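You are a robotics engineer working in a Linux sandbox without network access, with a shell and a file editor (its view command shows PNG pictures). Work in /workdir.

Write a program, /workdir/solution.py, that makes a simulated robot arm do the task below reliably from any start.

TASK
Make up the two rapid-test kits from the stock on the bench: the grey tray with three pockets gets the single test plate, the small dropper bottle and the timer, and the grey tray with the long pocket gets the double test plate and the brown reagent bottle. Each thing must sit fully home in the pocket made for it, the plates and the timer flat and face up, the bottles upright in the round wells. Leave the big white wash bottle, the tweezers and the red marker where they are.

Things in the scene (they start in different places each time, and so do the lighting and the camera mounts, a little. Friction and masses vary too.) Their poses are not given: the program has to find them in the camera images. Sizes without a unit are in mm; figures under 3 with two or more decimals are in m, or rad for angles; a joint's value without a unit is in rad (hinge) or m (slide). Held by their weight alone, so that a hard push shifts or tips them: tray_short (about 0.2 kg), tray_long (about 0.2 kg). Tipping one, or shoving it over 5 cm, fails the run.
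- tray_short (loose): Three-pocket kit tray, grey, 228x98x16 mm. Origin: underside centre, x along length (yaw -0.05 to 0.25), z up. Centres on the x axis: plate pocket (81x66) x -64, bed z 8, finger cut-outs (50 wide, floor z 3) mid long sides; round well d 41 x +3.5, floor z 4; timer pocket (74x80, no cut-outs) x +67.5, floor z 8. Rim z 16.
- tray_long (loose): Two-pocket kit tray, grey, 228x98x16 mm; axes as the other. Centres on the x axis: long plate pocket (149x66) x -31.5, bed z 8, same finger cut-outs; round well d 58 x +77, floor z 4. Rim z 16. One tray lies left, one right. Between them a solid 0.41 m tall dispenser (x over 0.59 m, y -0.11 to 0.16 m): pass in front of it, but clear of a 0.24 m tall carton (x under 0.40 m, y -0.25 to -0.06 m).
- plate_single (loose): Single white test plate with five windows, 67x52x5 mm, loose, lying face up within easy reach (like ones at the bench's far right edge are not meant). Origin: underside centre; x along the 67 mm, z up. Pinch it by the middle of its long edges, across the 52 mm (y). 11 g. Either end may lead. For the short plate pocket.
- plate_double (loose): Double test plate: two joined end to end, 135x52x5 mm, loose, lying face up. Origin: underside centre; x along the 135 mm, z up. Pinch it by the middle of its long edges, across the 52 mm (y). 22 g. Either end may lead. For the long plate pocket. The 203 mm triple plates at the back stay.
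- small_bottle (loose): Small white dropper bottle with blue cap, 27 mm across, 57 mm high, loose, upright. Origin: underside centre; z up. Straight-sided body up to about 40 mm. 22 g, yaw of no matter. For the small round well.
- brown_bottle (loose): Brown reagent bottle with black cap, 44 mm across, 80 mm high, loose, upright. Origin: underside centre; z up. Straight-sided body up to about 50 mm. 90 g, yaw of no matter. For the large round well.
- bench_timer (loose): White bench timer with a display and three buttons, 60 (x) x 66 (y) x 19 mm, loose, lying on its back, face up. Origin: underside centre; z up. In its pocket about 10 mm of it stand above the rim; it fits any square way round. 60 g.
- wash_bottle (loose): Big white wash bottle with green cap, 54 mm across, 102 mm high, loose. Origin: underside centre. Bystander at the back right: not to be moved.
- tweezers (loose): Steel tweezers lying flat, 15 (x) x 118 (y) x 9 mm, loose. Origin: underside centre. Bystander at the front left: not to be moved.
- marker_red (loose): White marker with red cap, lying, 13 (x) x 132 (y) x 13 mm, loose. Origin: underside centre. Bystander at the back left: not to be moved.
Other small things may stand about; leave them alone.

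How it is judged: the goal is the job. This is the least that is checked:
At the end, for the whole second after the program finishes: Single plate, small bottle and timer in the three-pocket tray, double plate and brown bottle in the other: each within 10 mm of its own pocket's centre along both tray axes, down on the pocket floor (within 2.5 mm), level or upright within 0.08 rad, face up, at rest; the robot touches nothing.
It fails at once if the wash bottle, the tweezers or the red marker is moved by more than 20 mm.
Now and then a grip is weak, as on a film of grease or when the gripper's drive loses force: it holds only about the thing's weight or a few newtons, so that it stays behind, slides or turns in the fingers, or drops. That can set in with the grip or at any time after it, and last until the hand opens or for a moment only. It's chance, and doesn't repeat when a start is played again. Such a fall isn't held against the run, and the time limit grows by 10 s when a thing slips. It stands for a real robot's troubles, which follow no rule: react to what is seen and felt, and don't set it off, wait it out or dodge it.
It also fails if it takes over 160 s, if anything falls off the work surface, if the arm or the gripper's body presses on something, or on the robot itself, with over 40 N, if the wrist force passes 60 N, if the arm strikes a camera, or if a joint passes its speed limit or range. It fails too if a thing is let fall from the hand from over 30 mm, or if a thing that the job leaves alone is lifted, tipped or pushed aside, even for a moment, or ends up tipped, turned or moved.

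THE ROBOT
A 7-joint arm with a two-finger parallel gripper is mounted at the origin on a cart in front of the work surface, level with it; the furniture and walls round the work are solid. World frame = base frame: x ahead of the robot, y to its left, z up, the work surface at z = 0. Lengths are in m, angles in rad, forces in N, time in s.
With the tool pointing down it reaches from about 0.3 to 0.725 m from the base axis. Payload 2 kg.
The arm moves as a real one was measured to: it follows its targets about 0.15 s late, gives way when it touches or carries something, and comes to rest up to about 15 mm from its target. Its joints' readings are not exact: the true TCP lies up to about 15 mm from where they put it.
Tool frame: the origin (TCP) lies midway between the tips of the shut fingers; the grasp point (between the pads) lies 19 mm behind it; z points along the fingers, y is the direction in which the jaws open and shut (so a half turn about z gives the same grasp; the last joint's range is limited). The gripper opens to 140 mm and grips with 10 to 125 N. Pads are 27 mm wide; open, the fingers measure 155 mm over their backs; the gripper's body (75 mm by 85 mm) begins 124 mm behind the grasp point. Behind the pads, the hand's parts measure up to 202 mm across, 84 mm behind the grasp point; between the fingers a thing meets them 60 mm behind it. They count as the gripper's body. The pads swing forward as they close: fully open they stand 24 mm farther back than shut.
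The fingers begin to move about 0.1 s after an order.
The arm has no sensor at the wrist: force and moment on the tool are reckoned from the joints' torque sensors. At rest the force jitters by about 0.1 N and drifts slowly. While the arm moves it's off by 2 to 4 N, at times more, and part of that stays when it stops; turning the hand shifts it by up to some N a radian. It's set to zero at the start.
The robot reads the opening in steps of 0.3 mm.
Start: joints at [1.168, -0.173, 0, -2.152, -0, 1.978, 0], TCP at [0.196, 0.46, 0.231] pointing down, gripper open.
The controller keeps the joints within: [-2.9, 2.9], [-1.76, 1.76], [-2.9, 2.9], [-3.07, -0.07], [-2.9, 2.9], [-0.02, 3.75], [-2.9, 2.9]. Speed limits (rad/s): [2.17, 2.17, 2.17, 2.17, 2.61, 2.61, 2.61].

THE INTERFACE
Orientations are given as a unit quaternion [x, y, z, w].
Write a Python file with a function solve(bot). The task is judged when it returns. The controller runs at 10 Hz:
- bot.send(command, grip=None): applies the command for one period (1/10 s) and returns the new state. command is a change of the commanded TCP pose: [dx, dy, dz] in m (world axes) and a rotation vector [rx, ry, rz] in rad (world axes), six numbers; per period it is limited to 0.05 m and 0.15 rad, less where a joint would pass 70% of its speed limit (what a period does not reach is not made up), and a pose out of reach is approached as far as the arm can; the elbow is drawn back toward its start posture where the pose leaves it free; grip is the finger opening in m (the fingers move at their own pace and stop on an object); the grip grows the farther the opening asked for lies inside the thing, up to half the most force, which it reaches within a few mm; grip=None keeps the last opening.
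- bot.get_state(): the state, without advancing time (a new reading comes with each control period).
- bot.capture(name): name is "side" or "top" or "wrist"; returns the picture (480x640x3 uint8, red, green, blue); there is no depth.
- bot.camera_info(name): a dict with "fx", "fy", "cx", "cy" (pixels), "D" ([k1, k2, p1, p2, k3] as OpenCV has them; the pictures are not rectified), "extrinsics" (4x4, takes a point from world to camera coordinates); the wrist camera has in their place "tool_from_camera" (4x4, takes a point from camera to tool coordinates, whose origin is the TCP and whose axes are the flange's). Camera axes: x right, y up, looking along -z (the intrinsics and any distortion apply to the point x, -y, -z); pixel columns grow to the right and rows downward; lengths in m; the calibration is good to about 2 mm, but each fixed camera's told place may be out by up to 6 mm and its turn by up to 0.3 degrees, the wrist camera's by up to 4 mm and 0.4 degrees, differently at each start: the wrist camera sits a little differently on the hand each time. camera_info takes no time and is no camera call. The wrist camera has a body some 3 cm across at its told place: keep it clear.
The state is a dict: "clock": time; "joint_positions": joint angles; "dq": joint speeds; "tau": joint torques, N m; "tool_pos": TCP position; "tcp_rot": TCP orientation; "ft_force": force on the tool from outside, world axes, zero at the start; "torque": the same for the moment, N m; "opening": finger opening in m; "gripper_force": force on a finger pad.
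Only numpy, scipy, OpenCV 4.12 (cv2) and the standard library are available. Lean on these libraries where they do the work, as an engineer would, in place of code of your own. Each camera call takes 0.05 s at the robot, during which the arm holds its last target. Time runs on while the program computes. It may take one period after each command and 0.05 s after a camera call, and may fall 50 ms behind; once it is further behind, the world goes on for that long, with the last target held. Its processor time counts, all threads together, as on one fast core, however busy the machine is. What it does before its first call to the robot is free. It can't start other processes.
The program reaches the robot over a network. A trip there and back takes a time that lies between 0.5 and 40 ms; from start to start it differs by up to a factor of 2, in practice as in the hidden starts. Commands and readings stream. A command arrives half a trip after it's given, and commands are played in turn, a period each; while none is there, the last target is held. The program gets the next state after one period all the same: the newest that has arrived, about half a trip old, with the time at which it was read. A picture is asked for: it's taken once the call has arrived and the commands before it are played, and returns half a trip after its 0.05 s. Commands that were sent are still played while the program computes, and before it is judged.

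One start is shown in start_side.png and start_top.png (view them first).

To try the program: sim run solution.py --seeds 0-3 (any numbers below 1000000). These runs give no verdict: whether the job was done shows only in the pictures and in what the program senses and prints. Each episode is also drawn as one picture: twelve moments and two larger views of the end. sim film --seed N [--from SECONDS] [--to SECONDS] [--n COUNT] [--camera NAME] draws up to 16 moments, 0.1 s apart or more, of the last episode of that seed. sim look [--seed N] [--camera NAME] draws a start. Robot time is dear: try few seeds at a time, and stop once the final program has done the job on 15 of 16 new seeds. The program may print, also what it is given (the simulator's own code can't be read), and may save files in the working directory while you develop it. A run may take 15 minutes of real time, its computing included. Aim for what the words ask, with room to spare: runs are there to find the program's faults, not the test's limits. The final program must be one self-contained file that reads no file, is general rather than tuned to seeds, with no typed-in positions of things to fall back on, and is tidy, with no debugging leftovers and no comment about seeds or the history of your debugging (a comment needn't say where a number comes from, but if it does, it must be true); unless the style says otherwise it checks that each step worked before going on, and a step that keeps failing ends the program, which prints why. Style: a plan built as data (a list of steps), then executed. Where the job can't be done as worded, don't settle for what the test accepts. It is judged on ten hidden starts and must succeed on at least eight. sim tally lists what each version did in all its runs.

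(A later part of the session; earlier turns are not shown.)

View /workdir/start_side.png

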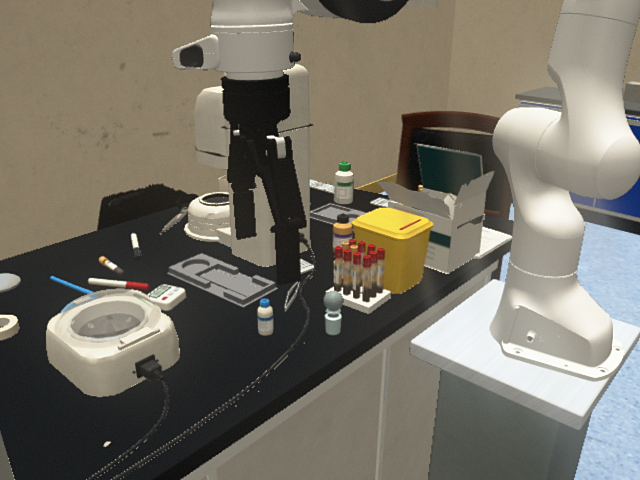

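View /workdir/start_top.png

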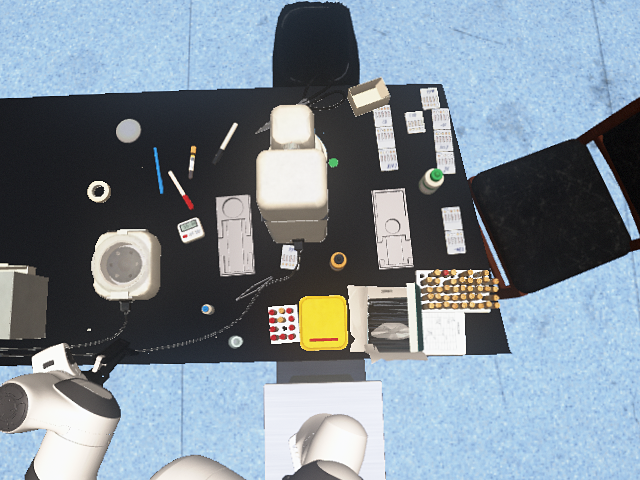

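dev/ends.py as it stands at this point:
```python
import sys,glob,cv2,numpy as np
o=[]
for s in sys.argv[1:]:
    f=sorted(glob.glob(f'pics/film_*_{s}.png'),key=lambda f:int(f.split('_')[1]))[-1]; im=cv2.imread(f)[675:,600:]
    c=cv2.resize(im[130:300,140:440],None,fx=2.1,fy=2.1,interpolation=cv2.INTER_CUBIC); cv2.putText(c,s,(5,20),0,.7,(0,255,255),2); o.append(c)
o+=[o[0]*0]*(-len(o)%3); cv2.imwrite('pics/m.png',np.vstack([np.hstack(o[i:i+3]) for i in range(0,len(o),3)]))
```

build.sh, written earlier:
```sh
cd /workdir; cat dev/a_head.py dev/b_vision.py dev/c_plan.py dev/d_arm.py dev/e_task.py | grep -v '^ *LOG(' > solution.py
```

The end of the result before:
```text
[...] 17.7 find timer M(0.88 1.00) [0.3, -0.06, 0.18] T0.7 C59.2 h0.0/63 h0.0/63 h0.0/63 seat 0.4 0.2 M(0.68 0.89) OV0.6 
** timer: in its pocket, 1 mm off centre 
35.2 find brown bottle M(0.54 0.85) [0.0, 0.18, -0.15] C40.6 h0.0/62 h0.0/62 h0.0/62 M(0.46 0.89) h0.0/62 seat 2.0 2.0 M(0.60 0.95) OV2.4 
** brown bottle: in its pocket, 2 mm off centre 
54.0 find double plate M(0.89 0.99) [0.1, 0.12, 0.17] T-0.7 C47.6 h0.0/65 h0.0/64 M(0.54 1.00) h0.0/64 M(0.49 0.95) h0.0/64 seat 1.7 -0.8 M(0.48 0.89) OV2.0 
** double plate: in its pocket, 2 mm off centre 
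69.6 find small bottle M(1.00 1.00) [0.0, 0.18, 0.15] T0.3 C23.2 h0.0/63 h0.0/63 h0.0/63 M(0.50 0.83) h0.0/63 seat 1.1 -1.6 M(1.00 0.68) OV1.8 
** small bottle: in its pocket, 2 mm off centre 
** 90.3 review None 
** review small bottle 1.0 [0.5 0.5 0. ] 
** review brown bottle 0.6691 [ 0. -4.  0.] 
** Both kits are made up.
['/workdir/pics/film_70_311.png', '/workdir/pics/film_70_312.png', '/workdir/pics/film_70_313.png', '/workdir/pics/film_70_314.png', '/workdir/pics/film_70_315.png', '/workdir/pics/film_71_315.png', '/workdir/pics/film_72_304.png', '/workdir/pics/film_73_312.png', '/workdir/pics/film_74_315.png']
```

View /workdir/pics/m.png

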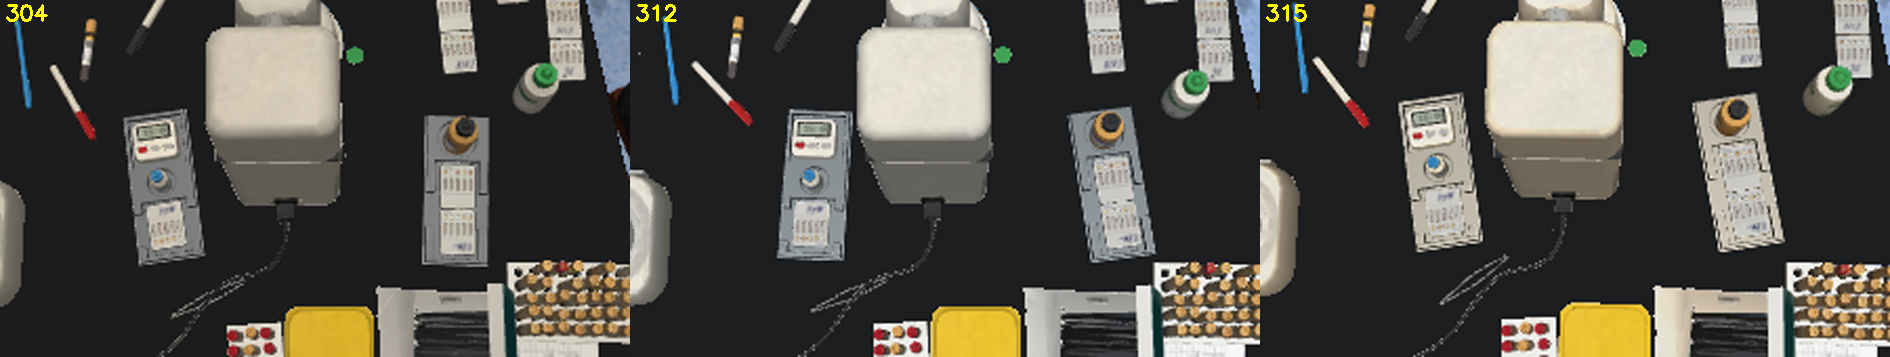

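```bash
cd /workdir; sh dev/build.sh; md5sum solution.py; grep -n "LOG" solution.py; awk 'length>120' solution.py; python3 -m pyflakes solution.py 2>&1 | head; sim run solution.py --seeds 400-404 | tee data/h1.txt | grep -v drawn; python3 dev/ends.py 400 401 402 403 404
```

View /workdir/pics/m.png

```text
7dd6bbe0a1b83620d48708cbef9cb1ed  solution.py
seed 400: ran (94.08 s, 5.91 s of it while the program computed)
  peaks (forces smoothed over 0.04 s; joint_speed as a share of its limit): {'wrist_N': 13.05, 'joint_speed': 0.63}
  printed:
    brown bottle: in its pocket, 0 mm off centre
    timer: in its pocket, 1 mm off centre
    small bottle: in its pocket, 1 mm off centre
    double plate: in its pocket, 0 mm off centre
    single plate: in its pocket, 1 mm off centre
    Both kits are made up.
seed 401: ran (90.01 s, 5.68 s of it while the program computed)
  peaks (forces smoothed over 0.04 s; joint_speed as a share of its limit): {'wrist_N': 15.34, 'joint_speed': 0.37}
  printed:
    brown bottle: in its pocket, 2 mm off centre
    double plate: in its pocket, 3 mm off centre
    timer: in its pocket, 1 mm off centre
    single plate: in its pocket, 2 mm off centre
    small bottle: in its pocket, 2 mm off centre
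    Both kits are made up.
seed 402: ran (101.34 s, 5.67 s of it while the program computed)
  peaks (forces smoothed over 0.04 s; joint_speed as a share of its limit): {'wrist_N': 22.12, 'joint_speed': 0.49}
  printed:
    small bottle: in its pocket, 1 mm off centre
    single plate: in its pocket, 1 mm off centre
    timer: in its pocket, 2 mm off centre
    brown bottle: in its pocket, 1 mm off centre
    double plate: in its pocket, 2 mm off centre
    Both kits are made up.
seed 403: ran (99.98 s, 5.58 s of it while the program computed)
  peaks (forces smoothed over 0.04 s; joint_speed as a share of its limit): {'wrist_N': 13.38, 'joint_speed': 0.46}
  printed:
    small bottle: in its pocket, 0 mm off centre
    timer: in its pocket, 2 mm off centre
    single plate: in its pocket, 1 mm off centre
    brown bottle: in its pocket, 1 mm off centre
    double plate: in its pocket, 2 mm off centre
    Both kits are made up.
seed 404: ran (100.64 s, 5.5 s of it while the program computed)
  peaks (forces smoothed over 0.04 s; joint_speed as a share of its limit): {'wrist_N': 15.66, 'joint_speed': 0.32}
  printed:
    brown bottle: in its pocket, 2 mm off centre
    lift double plate: the grip has gone weak
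    double plate: in its pocket, 2 mm off centre
    timer: in its pocket, 1 mm off centre
    lift single plate: the grip has gone weak
    single plate: in its pocket, 2 mm off centre
    small bottle: in its pocket, 1 mm off centre
    Both kits are made up.
5 run
```

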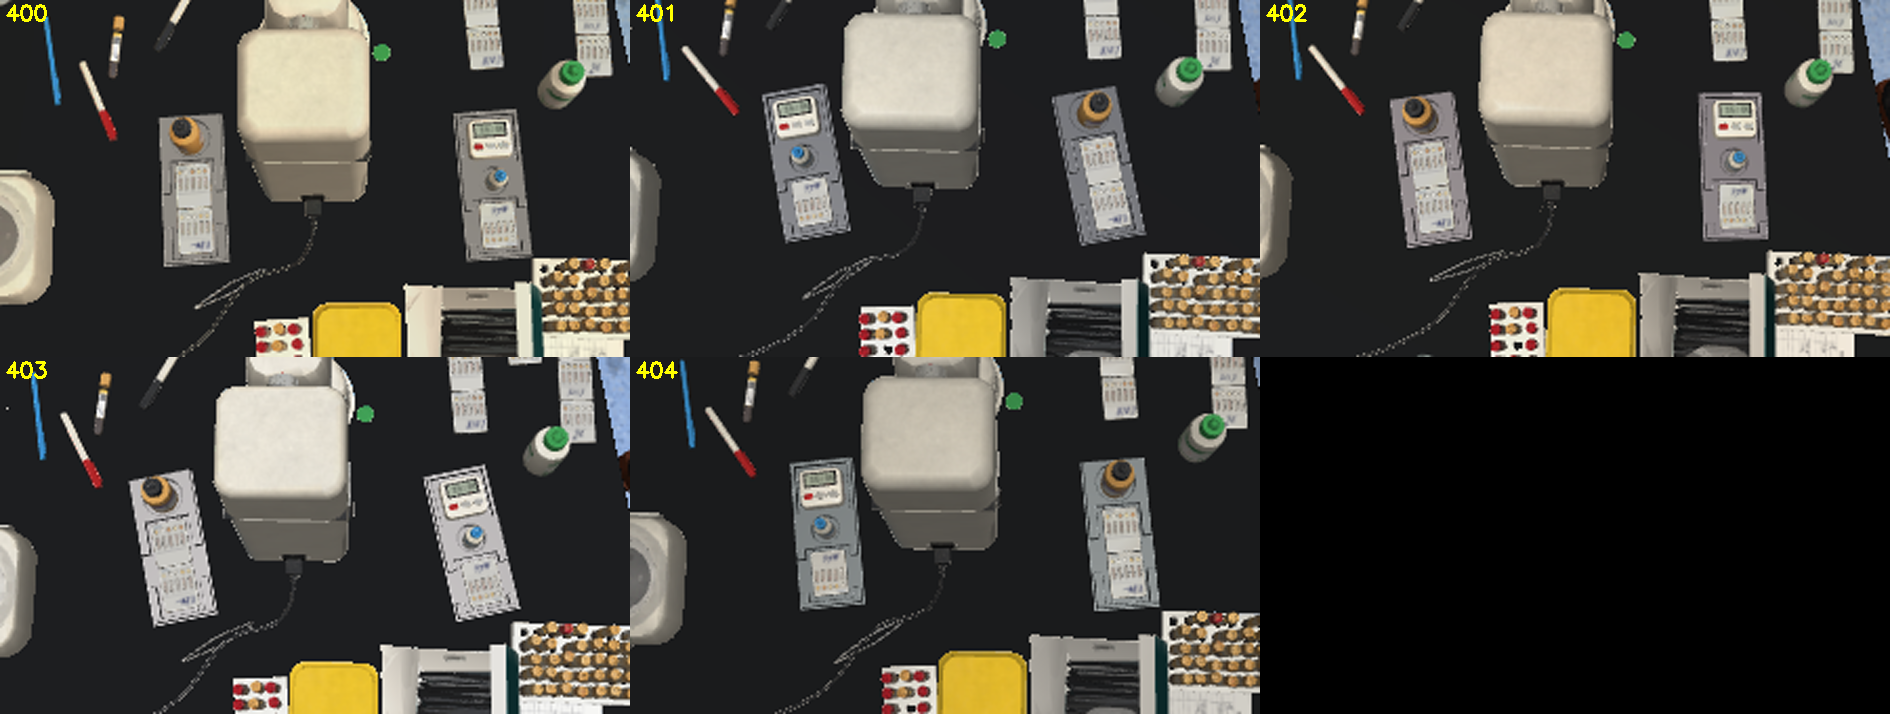

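```bash
cd /workdir; sim run solution.py --seeds 405-410 | tee data/h2.txt | grep -v drawn; python3 dev/ends.py 405 406 407 408 409 410
```

View /workdir/pics/m.png

```text
seed 405: ran (108.97 s, 5.78 s of it while the program computed)
  peaks (forces smoothed over 0.04 s; joint_speed as a share of its limit): {'wrist_N': 23.5, 'joint_speed': 0.47}
  printed:
    small bottle: in its pocket, 2 mm off centre
    single plate: in its pocket, 2 mm off centre
    timer: in its pocket, 4 mm off centre
    brown bottle: in its pocket, 1 mm off centre
    lift double plate: the grip has gone weak
    double plate: in its pocket, 1 mm off centre
    Both kits are made up.
seed 406: ran (98.79 s, 5.33 s of it while the program computed)
  peaks (forces smoothed over 0.04 s; joint_speed as a share of its limit): {'wrist_N': 19.39, 'joint_speed': 0.46}
  printed:
    brown bottle: in its pocket, 3 mm off centre
    double plate: in its pocket, 2 mm off centre
    timer: in its pocket, 1 mm off centre
    lift small bottle: the grip has gone weak
    small bottle: in its pocket, 2 mm off centre
    single plate: in its pocket, 1 mm off centre
    Both kits are made up.
seed 407: ran (107.85 s, 5.76 s of it while the program computed)
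  peaks (forces smoothed over 0.04 s; joint_speed as a share of its limit): {'wrist_N': 14.28, 'joint_speed': 0.36}
  printed:
    timer: in its pocket, 0 mm off centre
    lift small bottle: the grip has gone weak
    small bottle: in its pocket, 1 mm off centre
    brown bottle: in its pocket, 2 mm off centre
    lift double plate: the grip has gone weak
    double plate: in its pocket, 1 mm off centre
    single plate: in its pocket, 2 mm off centre
    Both kits are made up.
seed 408: ran (89.2 s, 5.28 s of it while the program computed)
  peaks (forces smoothed over 0.04 s; joint_speed as a share of its limit): {'wrist_N': 16.55, 'joint_speed': 0.38}
  printed:
    brown bottle: in its pocket, 3 mm off centre
    double plate: in its pocket, 2 mm off centre
    timer: in its pocket, 3 mm off centre
    single plate: in its pocket, 1 mm off centre
    small bottle: in its pocket, 1 mm off centre
    Both kits are made up.
seed 409: ran (85.33 s, 5.16 s of it while the program computed)
  peaks (forces smoothed over 0.04 s; joint_speed as a share of its limit): {'wrist_N': 14.76, 'joint_speed': 0.35}
  printed:
    brown bottle: in its pocket, 3 mm off centre
    double plate: in its pocket, 1 mm off centre
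    single plate: in its pocket, 2 mm off centre
    small bottle: in its pocket, 1 mm off centre
    timer: in its pocket, 3 mm off centre
    Both kits are made up.
seed 410: ran (102.53 s, 5.65 s of it while the program computed)
  peaks (forces smoothed over 0.04 s; joint_speed as a share of its limit): {'wrist_N': 16.07, 'joint_speed': 0.34}
  printed:
    brown bottle: in its pocket, 1 mm off centre
    double plate: in its pocket, 2 mm off centre
    single plate: in its pocket, 1 mm off centre
    lift small bottle: the grip has gone weak
    lift small bottle: the grip has gone weak
    small bottle: in its pocket, 1 mm off centre
    timer: in its pocket, 2 mm off centre
    Both kits are made up.
6 run
```

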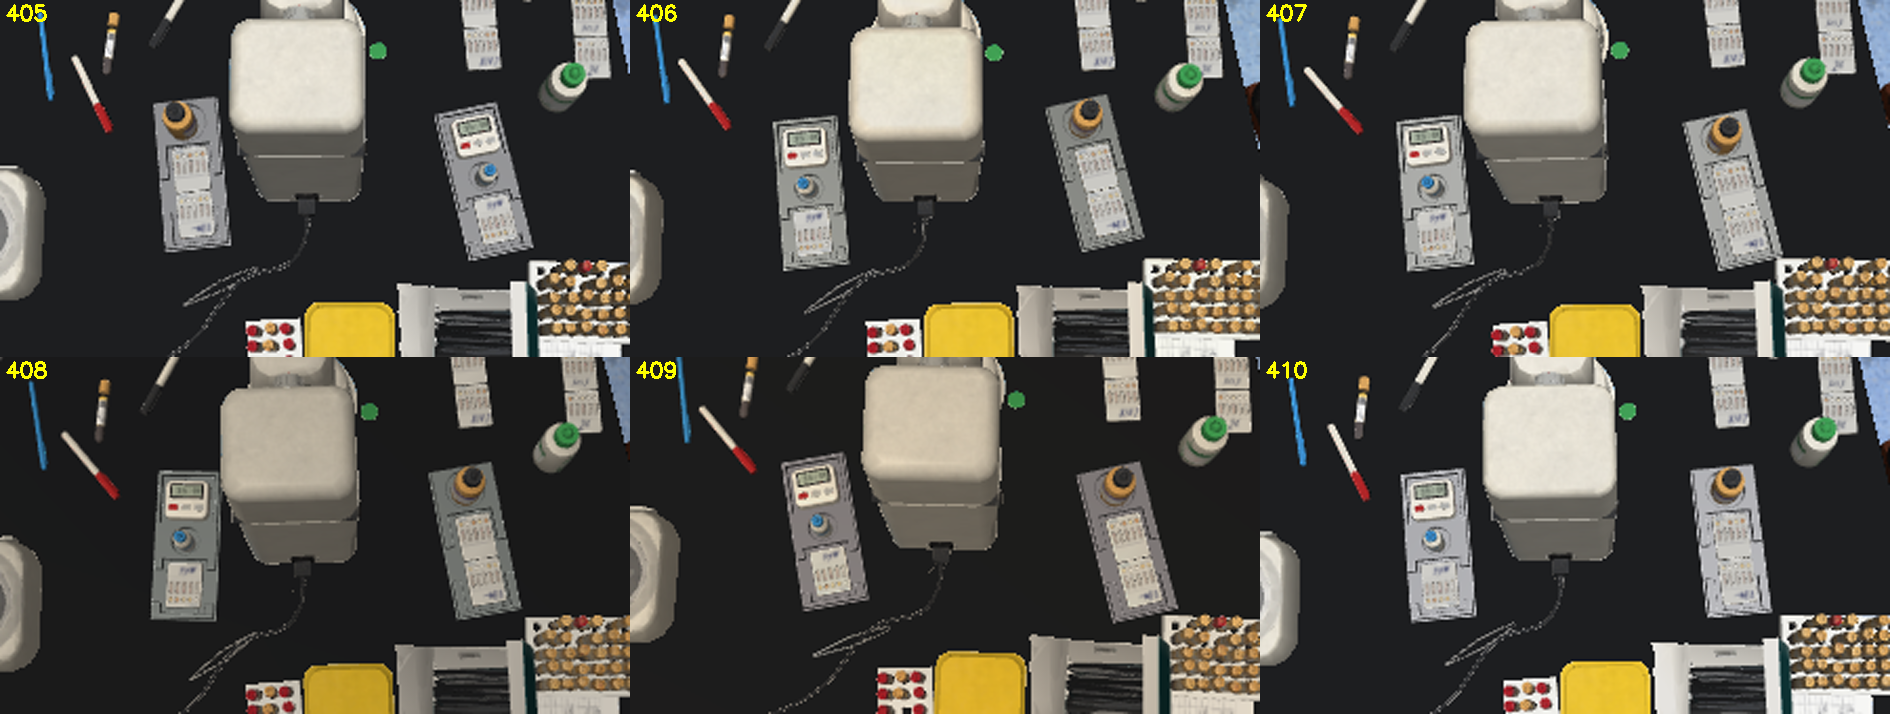

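```bash
cd /workdir; sim run solution.py --seeds 411-415 | tee data/h3.txt | grep -v drawn; python3 dev/ends.py 411 412 413 414 415
```

View /workdir/pics/m.png

```text
seed 411: ran (93.41 s, 5.48 s of it while the program computed)
  peaks (forces smoothed over 0.04 s; joint_speed as a share of its limit): {'wrist_N': 19.89, 'joint_speed': 0.52}
  printed:
    single plate: in its pocket, 1 mm off centre
    timer: in its pocket, 3 mm off centre
    double plate: in its pocket, 3 mm off centre
    small bottle: in its pocket, 2 mm off centre
    brown bottle: in its pocket, 4 mm off centre
    Both kits are made up.
seed 412: ran (95.56 s, 5.69 s of it while the program computed)
  peaks (forces smoothed over 0.04 s; joint_speed as a share of its limit): {'wrist_N': 16.49, 'joint_speed': 0.52}
  printed:
    small bottle: in its pocket, 0 mm off centre
    timer: in its pocket, 3 mm off centre
    brown bottle: in its pocket, 2 mm off centre
    double plate: in its pocket, 2 mm off centre
    single plate: in its pocket, 1 mm off centre
    Both kits are made up.
seed 413: ran (89.48 s, 5.71 s of it while the program computed)
  peaks (forces smoothed over 0.04 s; joint_speed as a share of its limit): {'wrist_N': 15.66, 'joint_speed': 0.31}
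  printed:
    brown bottle: in its pocket, 6 mm off centre
    double plate: in its pocket, 2 mm off centre
    timer: in its pocket, 3 mm off centre
    single plate: in its pocket, 2 mm off centre
    small bottle: in its pocket, 1 mm off centre
    Both kits are made up.
seed 414: ran (93.07 s, 6.06 s of it while the program computed)
  peaks (forces smoothed over 0.04 s; joint_speed as a share of its limit): {'wrist_N': 14.2, 'joint_speed': 0.34}
  printed:
    timer: in its pocket, 1 mm off centre
    single plate: in its pocket, 2 mm off centre
    small bottle: in its pocket, 2 mm off centre
    brown bottle: in its pocket, 3 mm off centre
    double plate: in its pocket, 2 mm off centre
    Both kits are made up.
seed 415: ran (88.41 s, 5.78 s of it while the program computed)
  peaks (forces smoothed over 0.04 s; joint_speed as a share of its limit): {'wrist_N': 14.59, 'joint_speed': 0.37}
  printed:
    brown bottle: in its pocket, 4 mm off centre
    double plate: in its pocket, 2 mm off centre
    timer: in its pocket, 1 mm off centre
    single plate: in its pocket, 2 mm off centre
    small bottle: in its pocket, 1 mm off centre
    Both kits are made up.
5 run
```

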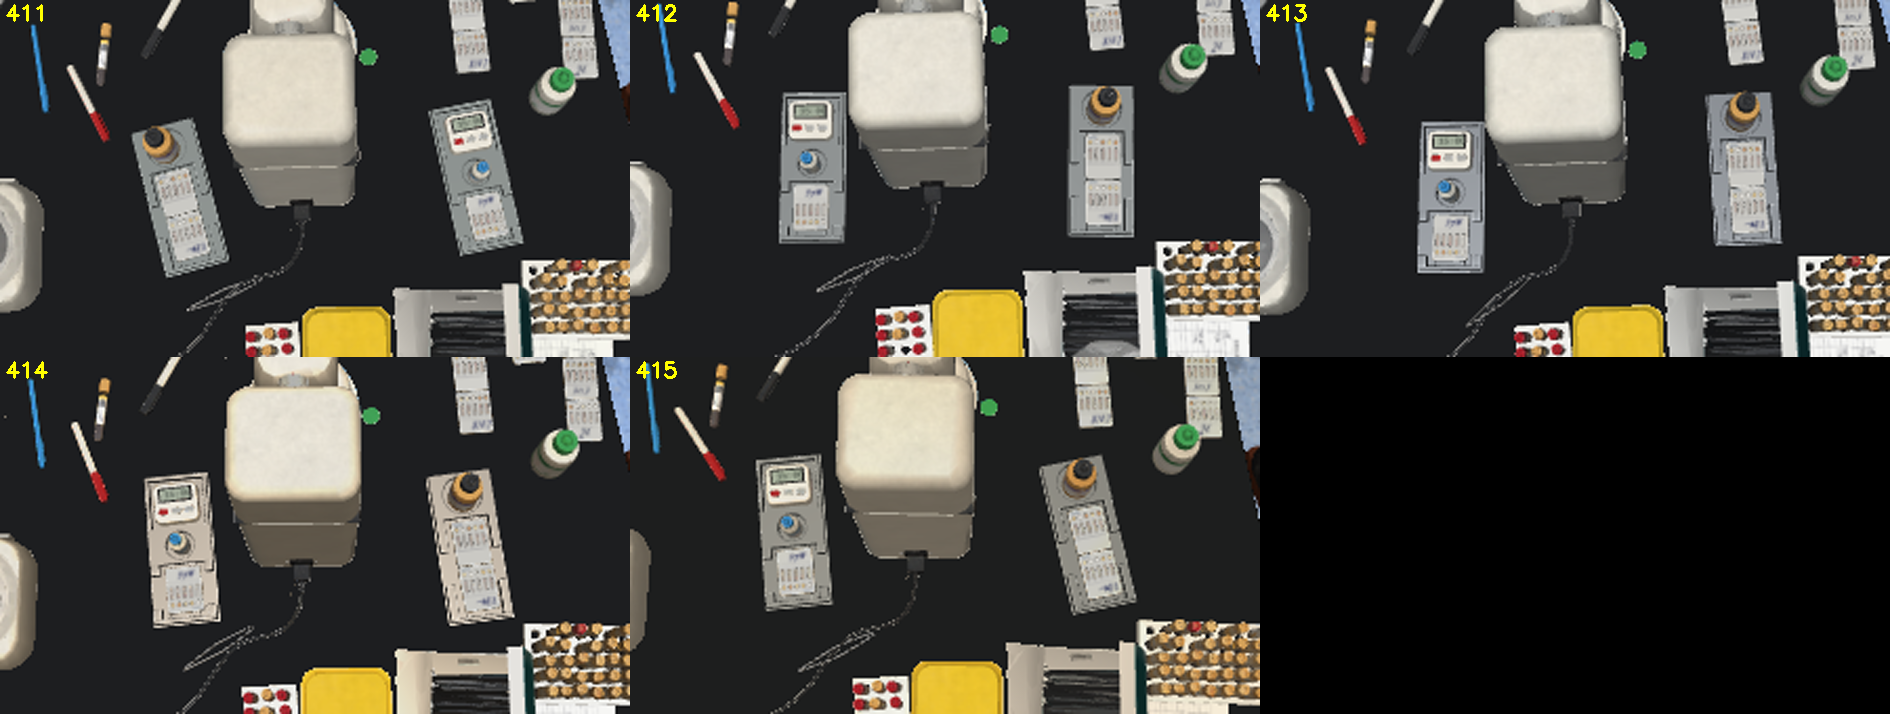

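```bash
cd /workdir; for s in $(seq 400 415); do sim film --seed $s --from 0 --to 200 --n 2 --camera top; done | tail -3; python3 - <<'E'
import glob,cv2,numpy as np
o=[]
for s in range(400,416):
    im=cv2.imread(glob.glob(f'pics/part_*_{s}.png')[-1])
    if s==400: print(im.shape)
    w=im.shape[0]*4//3; a,b=im[:,:w],im[:,w:2*w]
    d=cv2.absdiff(a,b).max(2)>35; c=(b*.6).astype(np.uint8); c[d]=(0,0,255)
    h=c.shape[0]; c=cv2.resize(c[int(.17*h):int(.78*h),int(.12*w):int(.8*w)],(480,323)); cv2.putText(c,str(s),(5,20),0,.7,(0,255,255),2); o.append(c)
cv2.imwrite('pics/m.png',np.vstack([np.hstack(o[i:i+4]) for i in range(0,16,4)]))
E
sim tally | tail -12; md5sum solution.py; grep -niE "seed|debug|open\(|pickle|LOG\(" solution.py; cat data/h?.txt | grep -c weak
```

View /workdir/pics/m.png

```text
picture: /workdir/pics/part_21_413.png
picture: /workdir/pics/part_22_414.png
picture: /workdir/pics/part_23_415.png
(450, 1200, 3)
version 12, dev/cur.py: 1 runs, on seeds 12; peak wrist force 18 N, highest fall 41 mm, largest shift of a thing to be left alone 0 mm
version 13, dev/cur.py: 1 runs, on seeds 13; peak wrist force 19 N, highest fall 15 mm, largest shift of a thing to be left alone 0 mm
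version 14, dev/cur.py: 1 runs, on seeds 12; peak wrist force 17 N, highest fall 50 mm, largest shift of a thing to be left alone 0 mm
version 15, dev/cur.py: 1 runs, on seeds 13; peak wrist force 16 N, highest fall 18 mm, largest shift of a thing to be left alone 0 mm
version 16, solution.py: 4 runs, on seeds 100-103; peak wrist force 16 N, highest fall 0 mm, largest shift of a thing to be left alone 0 mm
version 17, dev/cur.py: 1 runs, on seeds 100; peak wrist force 21 N, highest fall 0 mm, largest shift of a thing to be left alone 0 mm
version 18, dev/cur.py: 1 runs, on seeds 100; peak wrist force 15 N, highest fall 0 mm, largest shift of a thing to be left alone 0 mm
version 19, solution.py: 10 runs, on seeds 200-209; peak wrist force 19 N, highest fall 1 mm, largest shift of a thing to be left alone 0 mm
version 20, solution.py: 16 runs, on seeds 300-315; peak wrist force 35 N, highest fall 33 mm, largest shift of a thing to be left alone 0 mm
version 21, dev/cur.py: 1 runs, on seeds 315; peak wrist force 22 N, highest fall 0 mm, largest shift of a thing to be left alone 0 mm
version 22, dev/cur.py: 3 runs, on seeds 304,312,315; peak wrist force 20 N, highest fall 0 mm, largest shift of a thing to be left alone 0 mm
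version 23, solution.py as it stands: 16 runs, on seeds 400-415; peak wrist force 24 N, highest fall 0 mm, largest shift of a thing to be left alone 0 mm
7dd6bbe0a1b83620d48708cbef9cb1ed  solution.py
244:    level = cv2.GaussianBlur(np.log(image.max(axis=2) + 20), (0, 0), 0.8)
8
```

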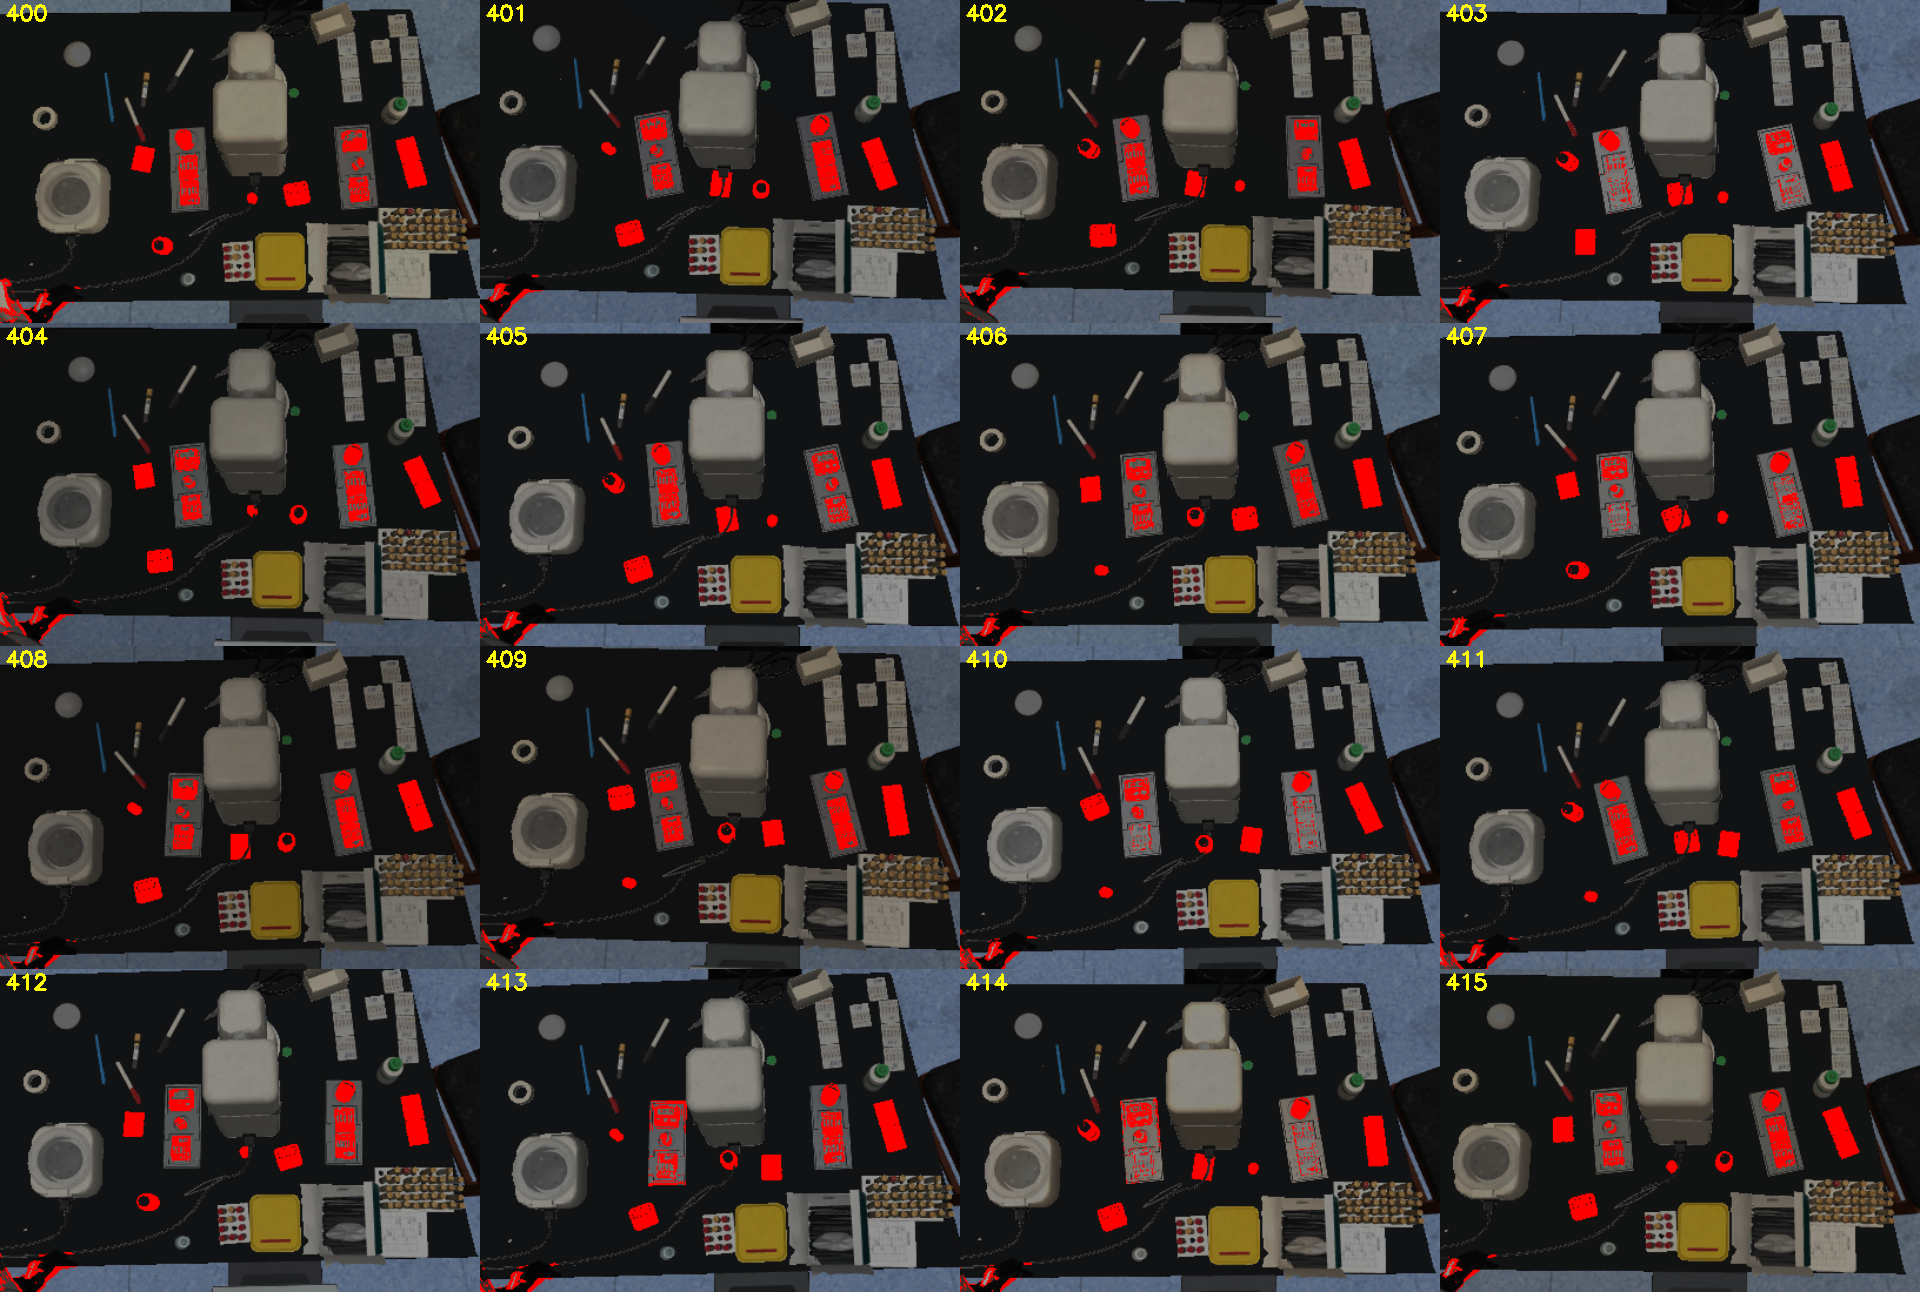

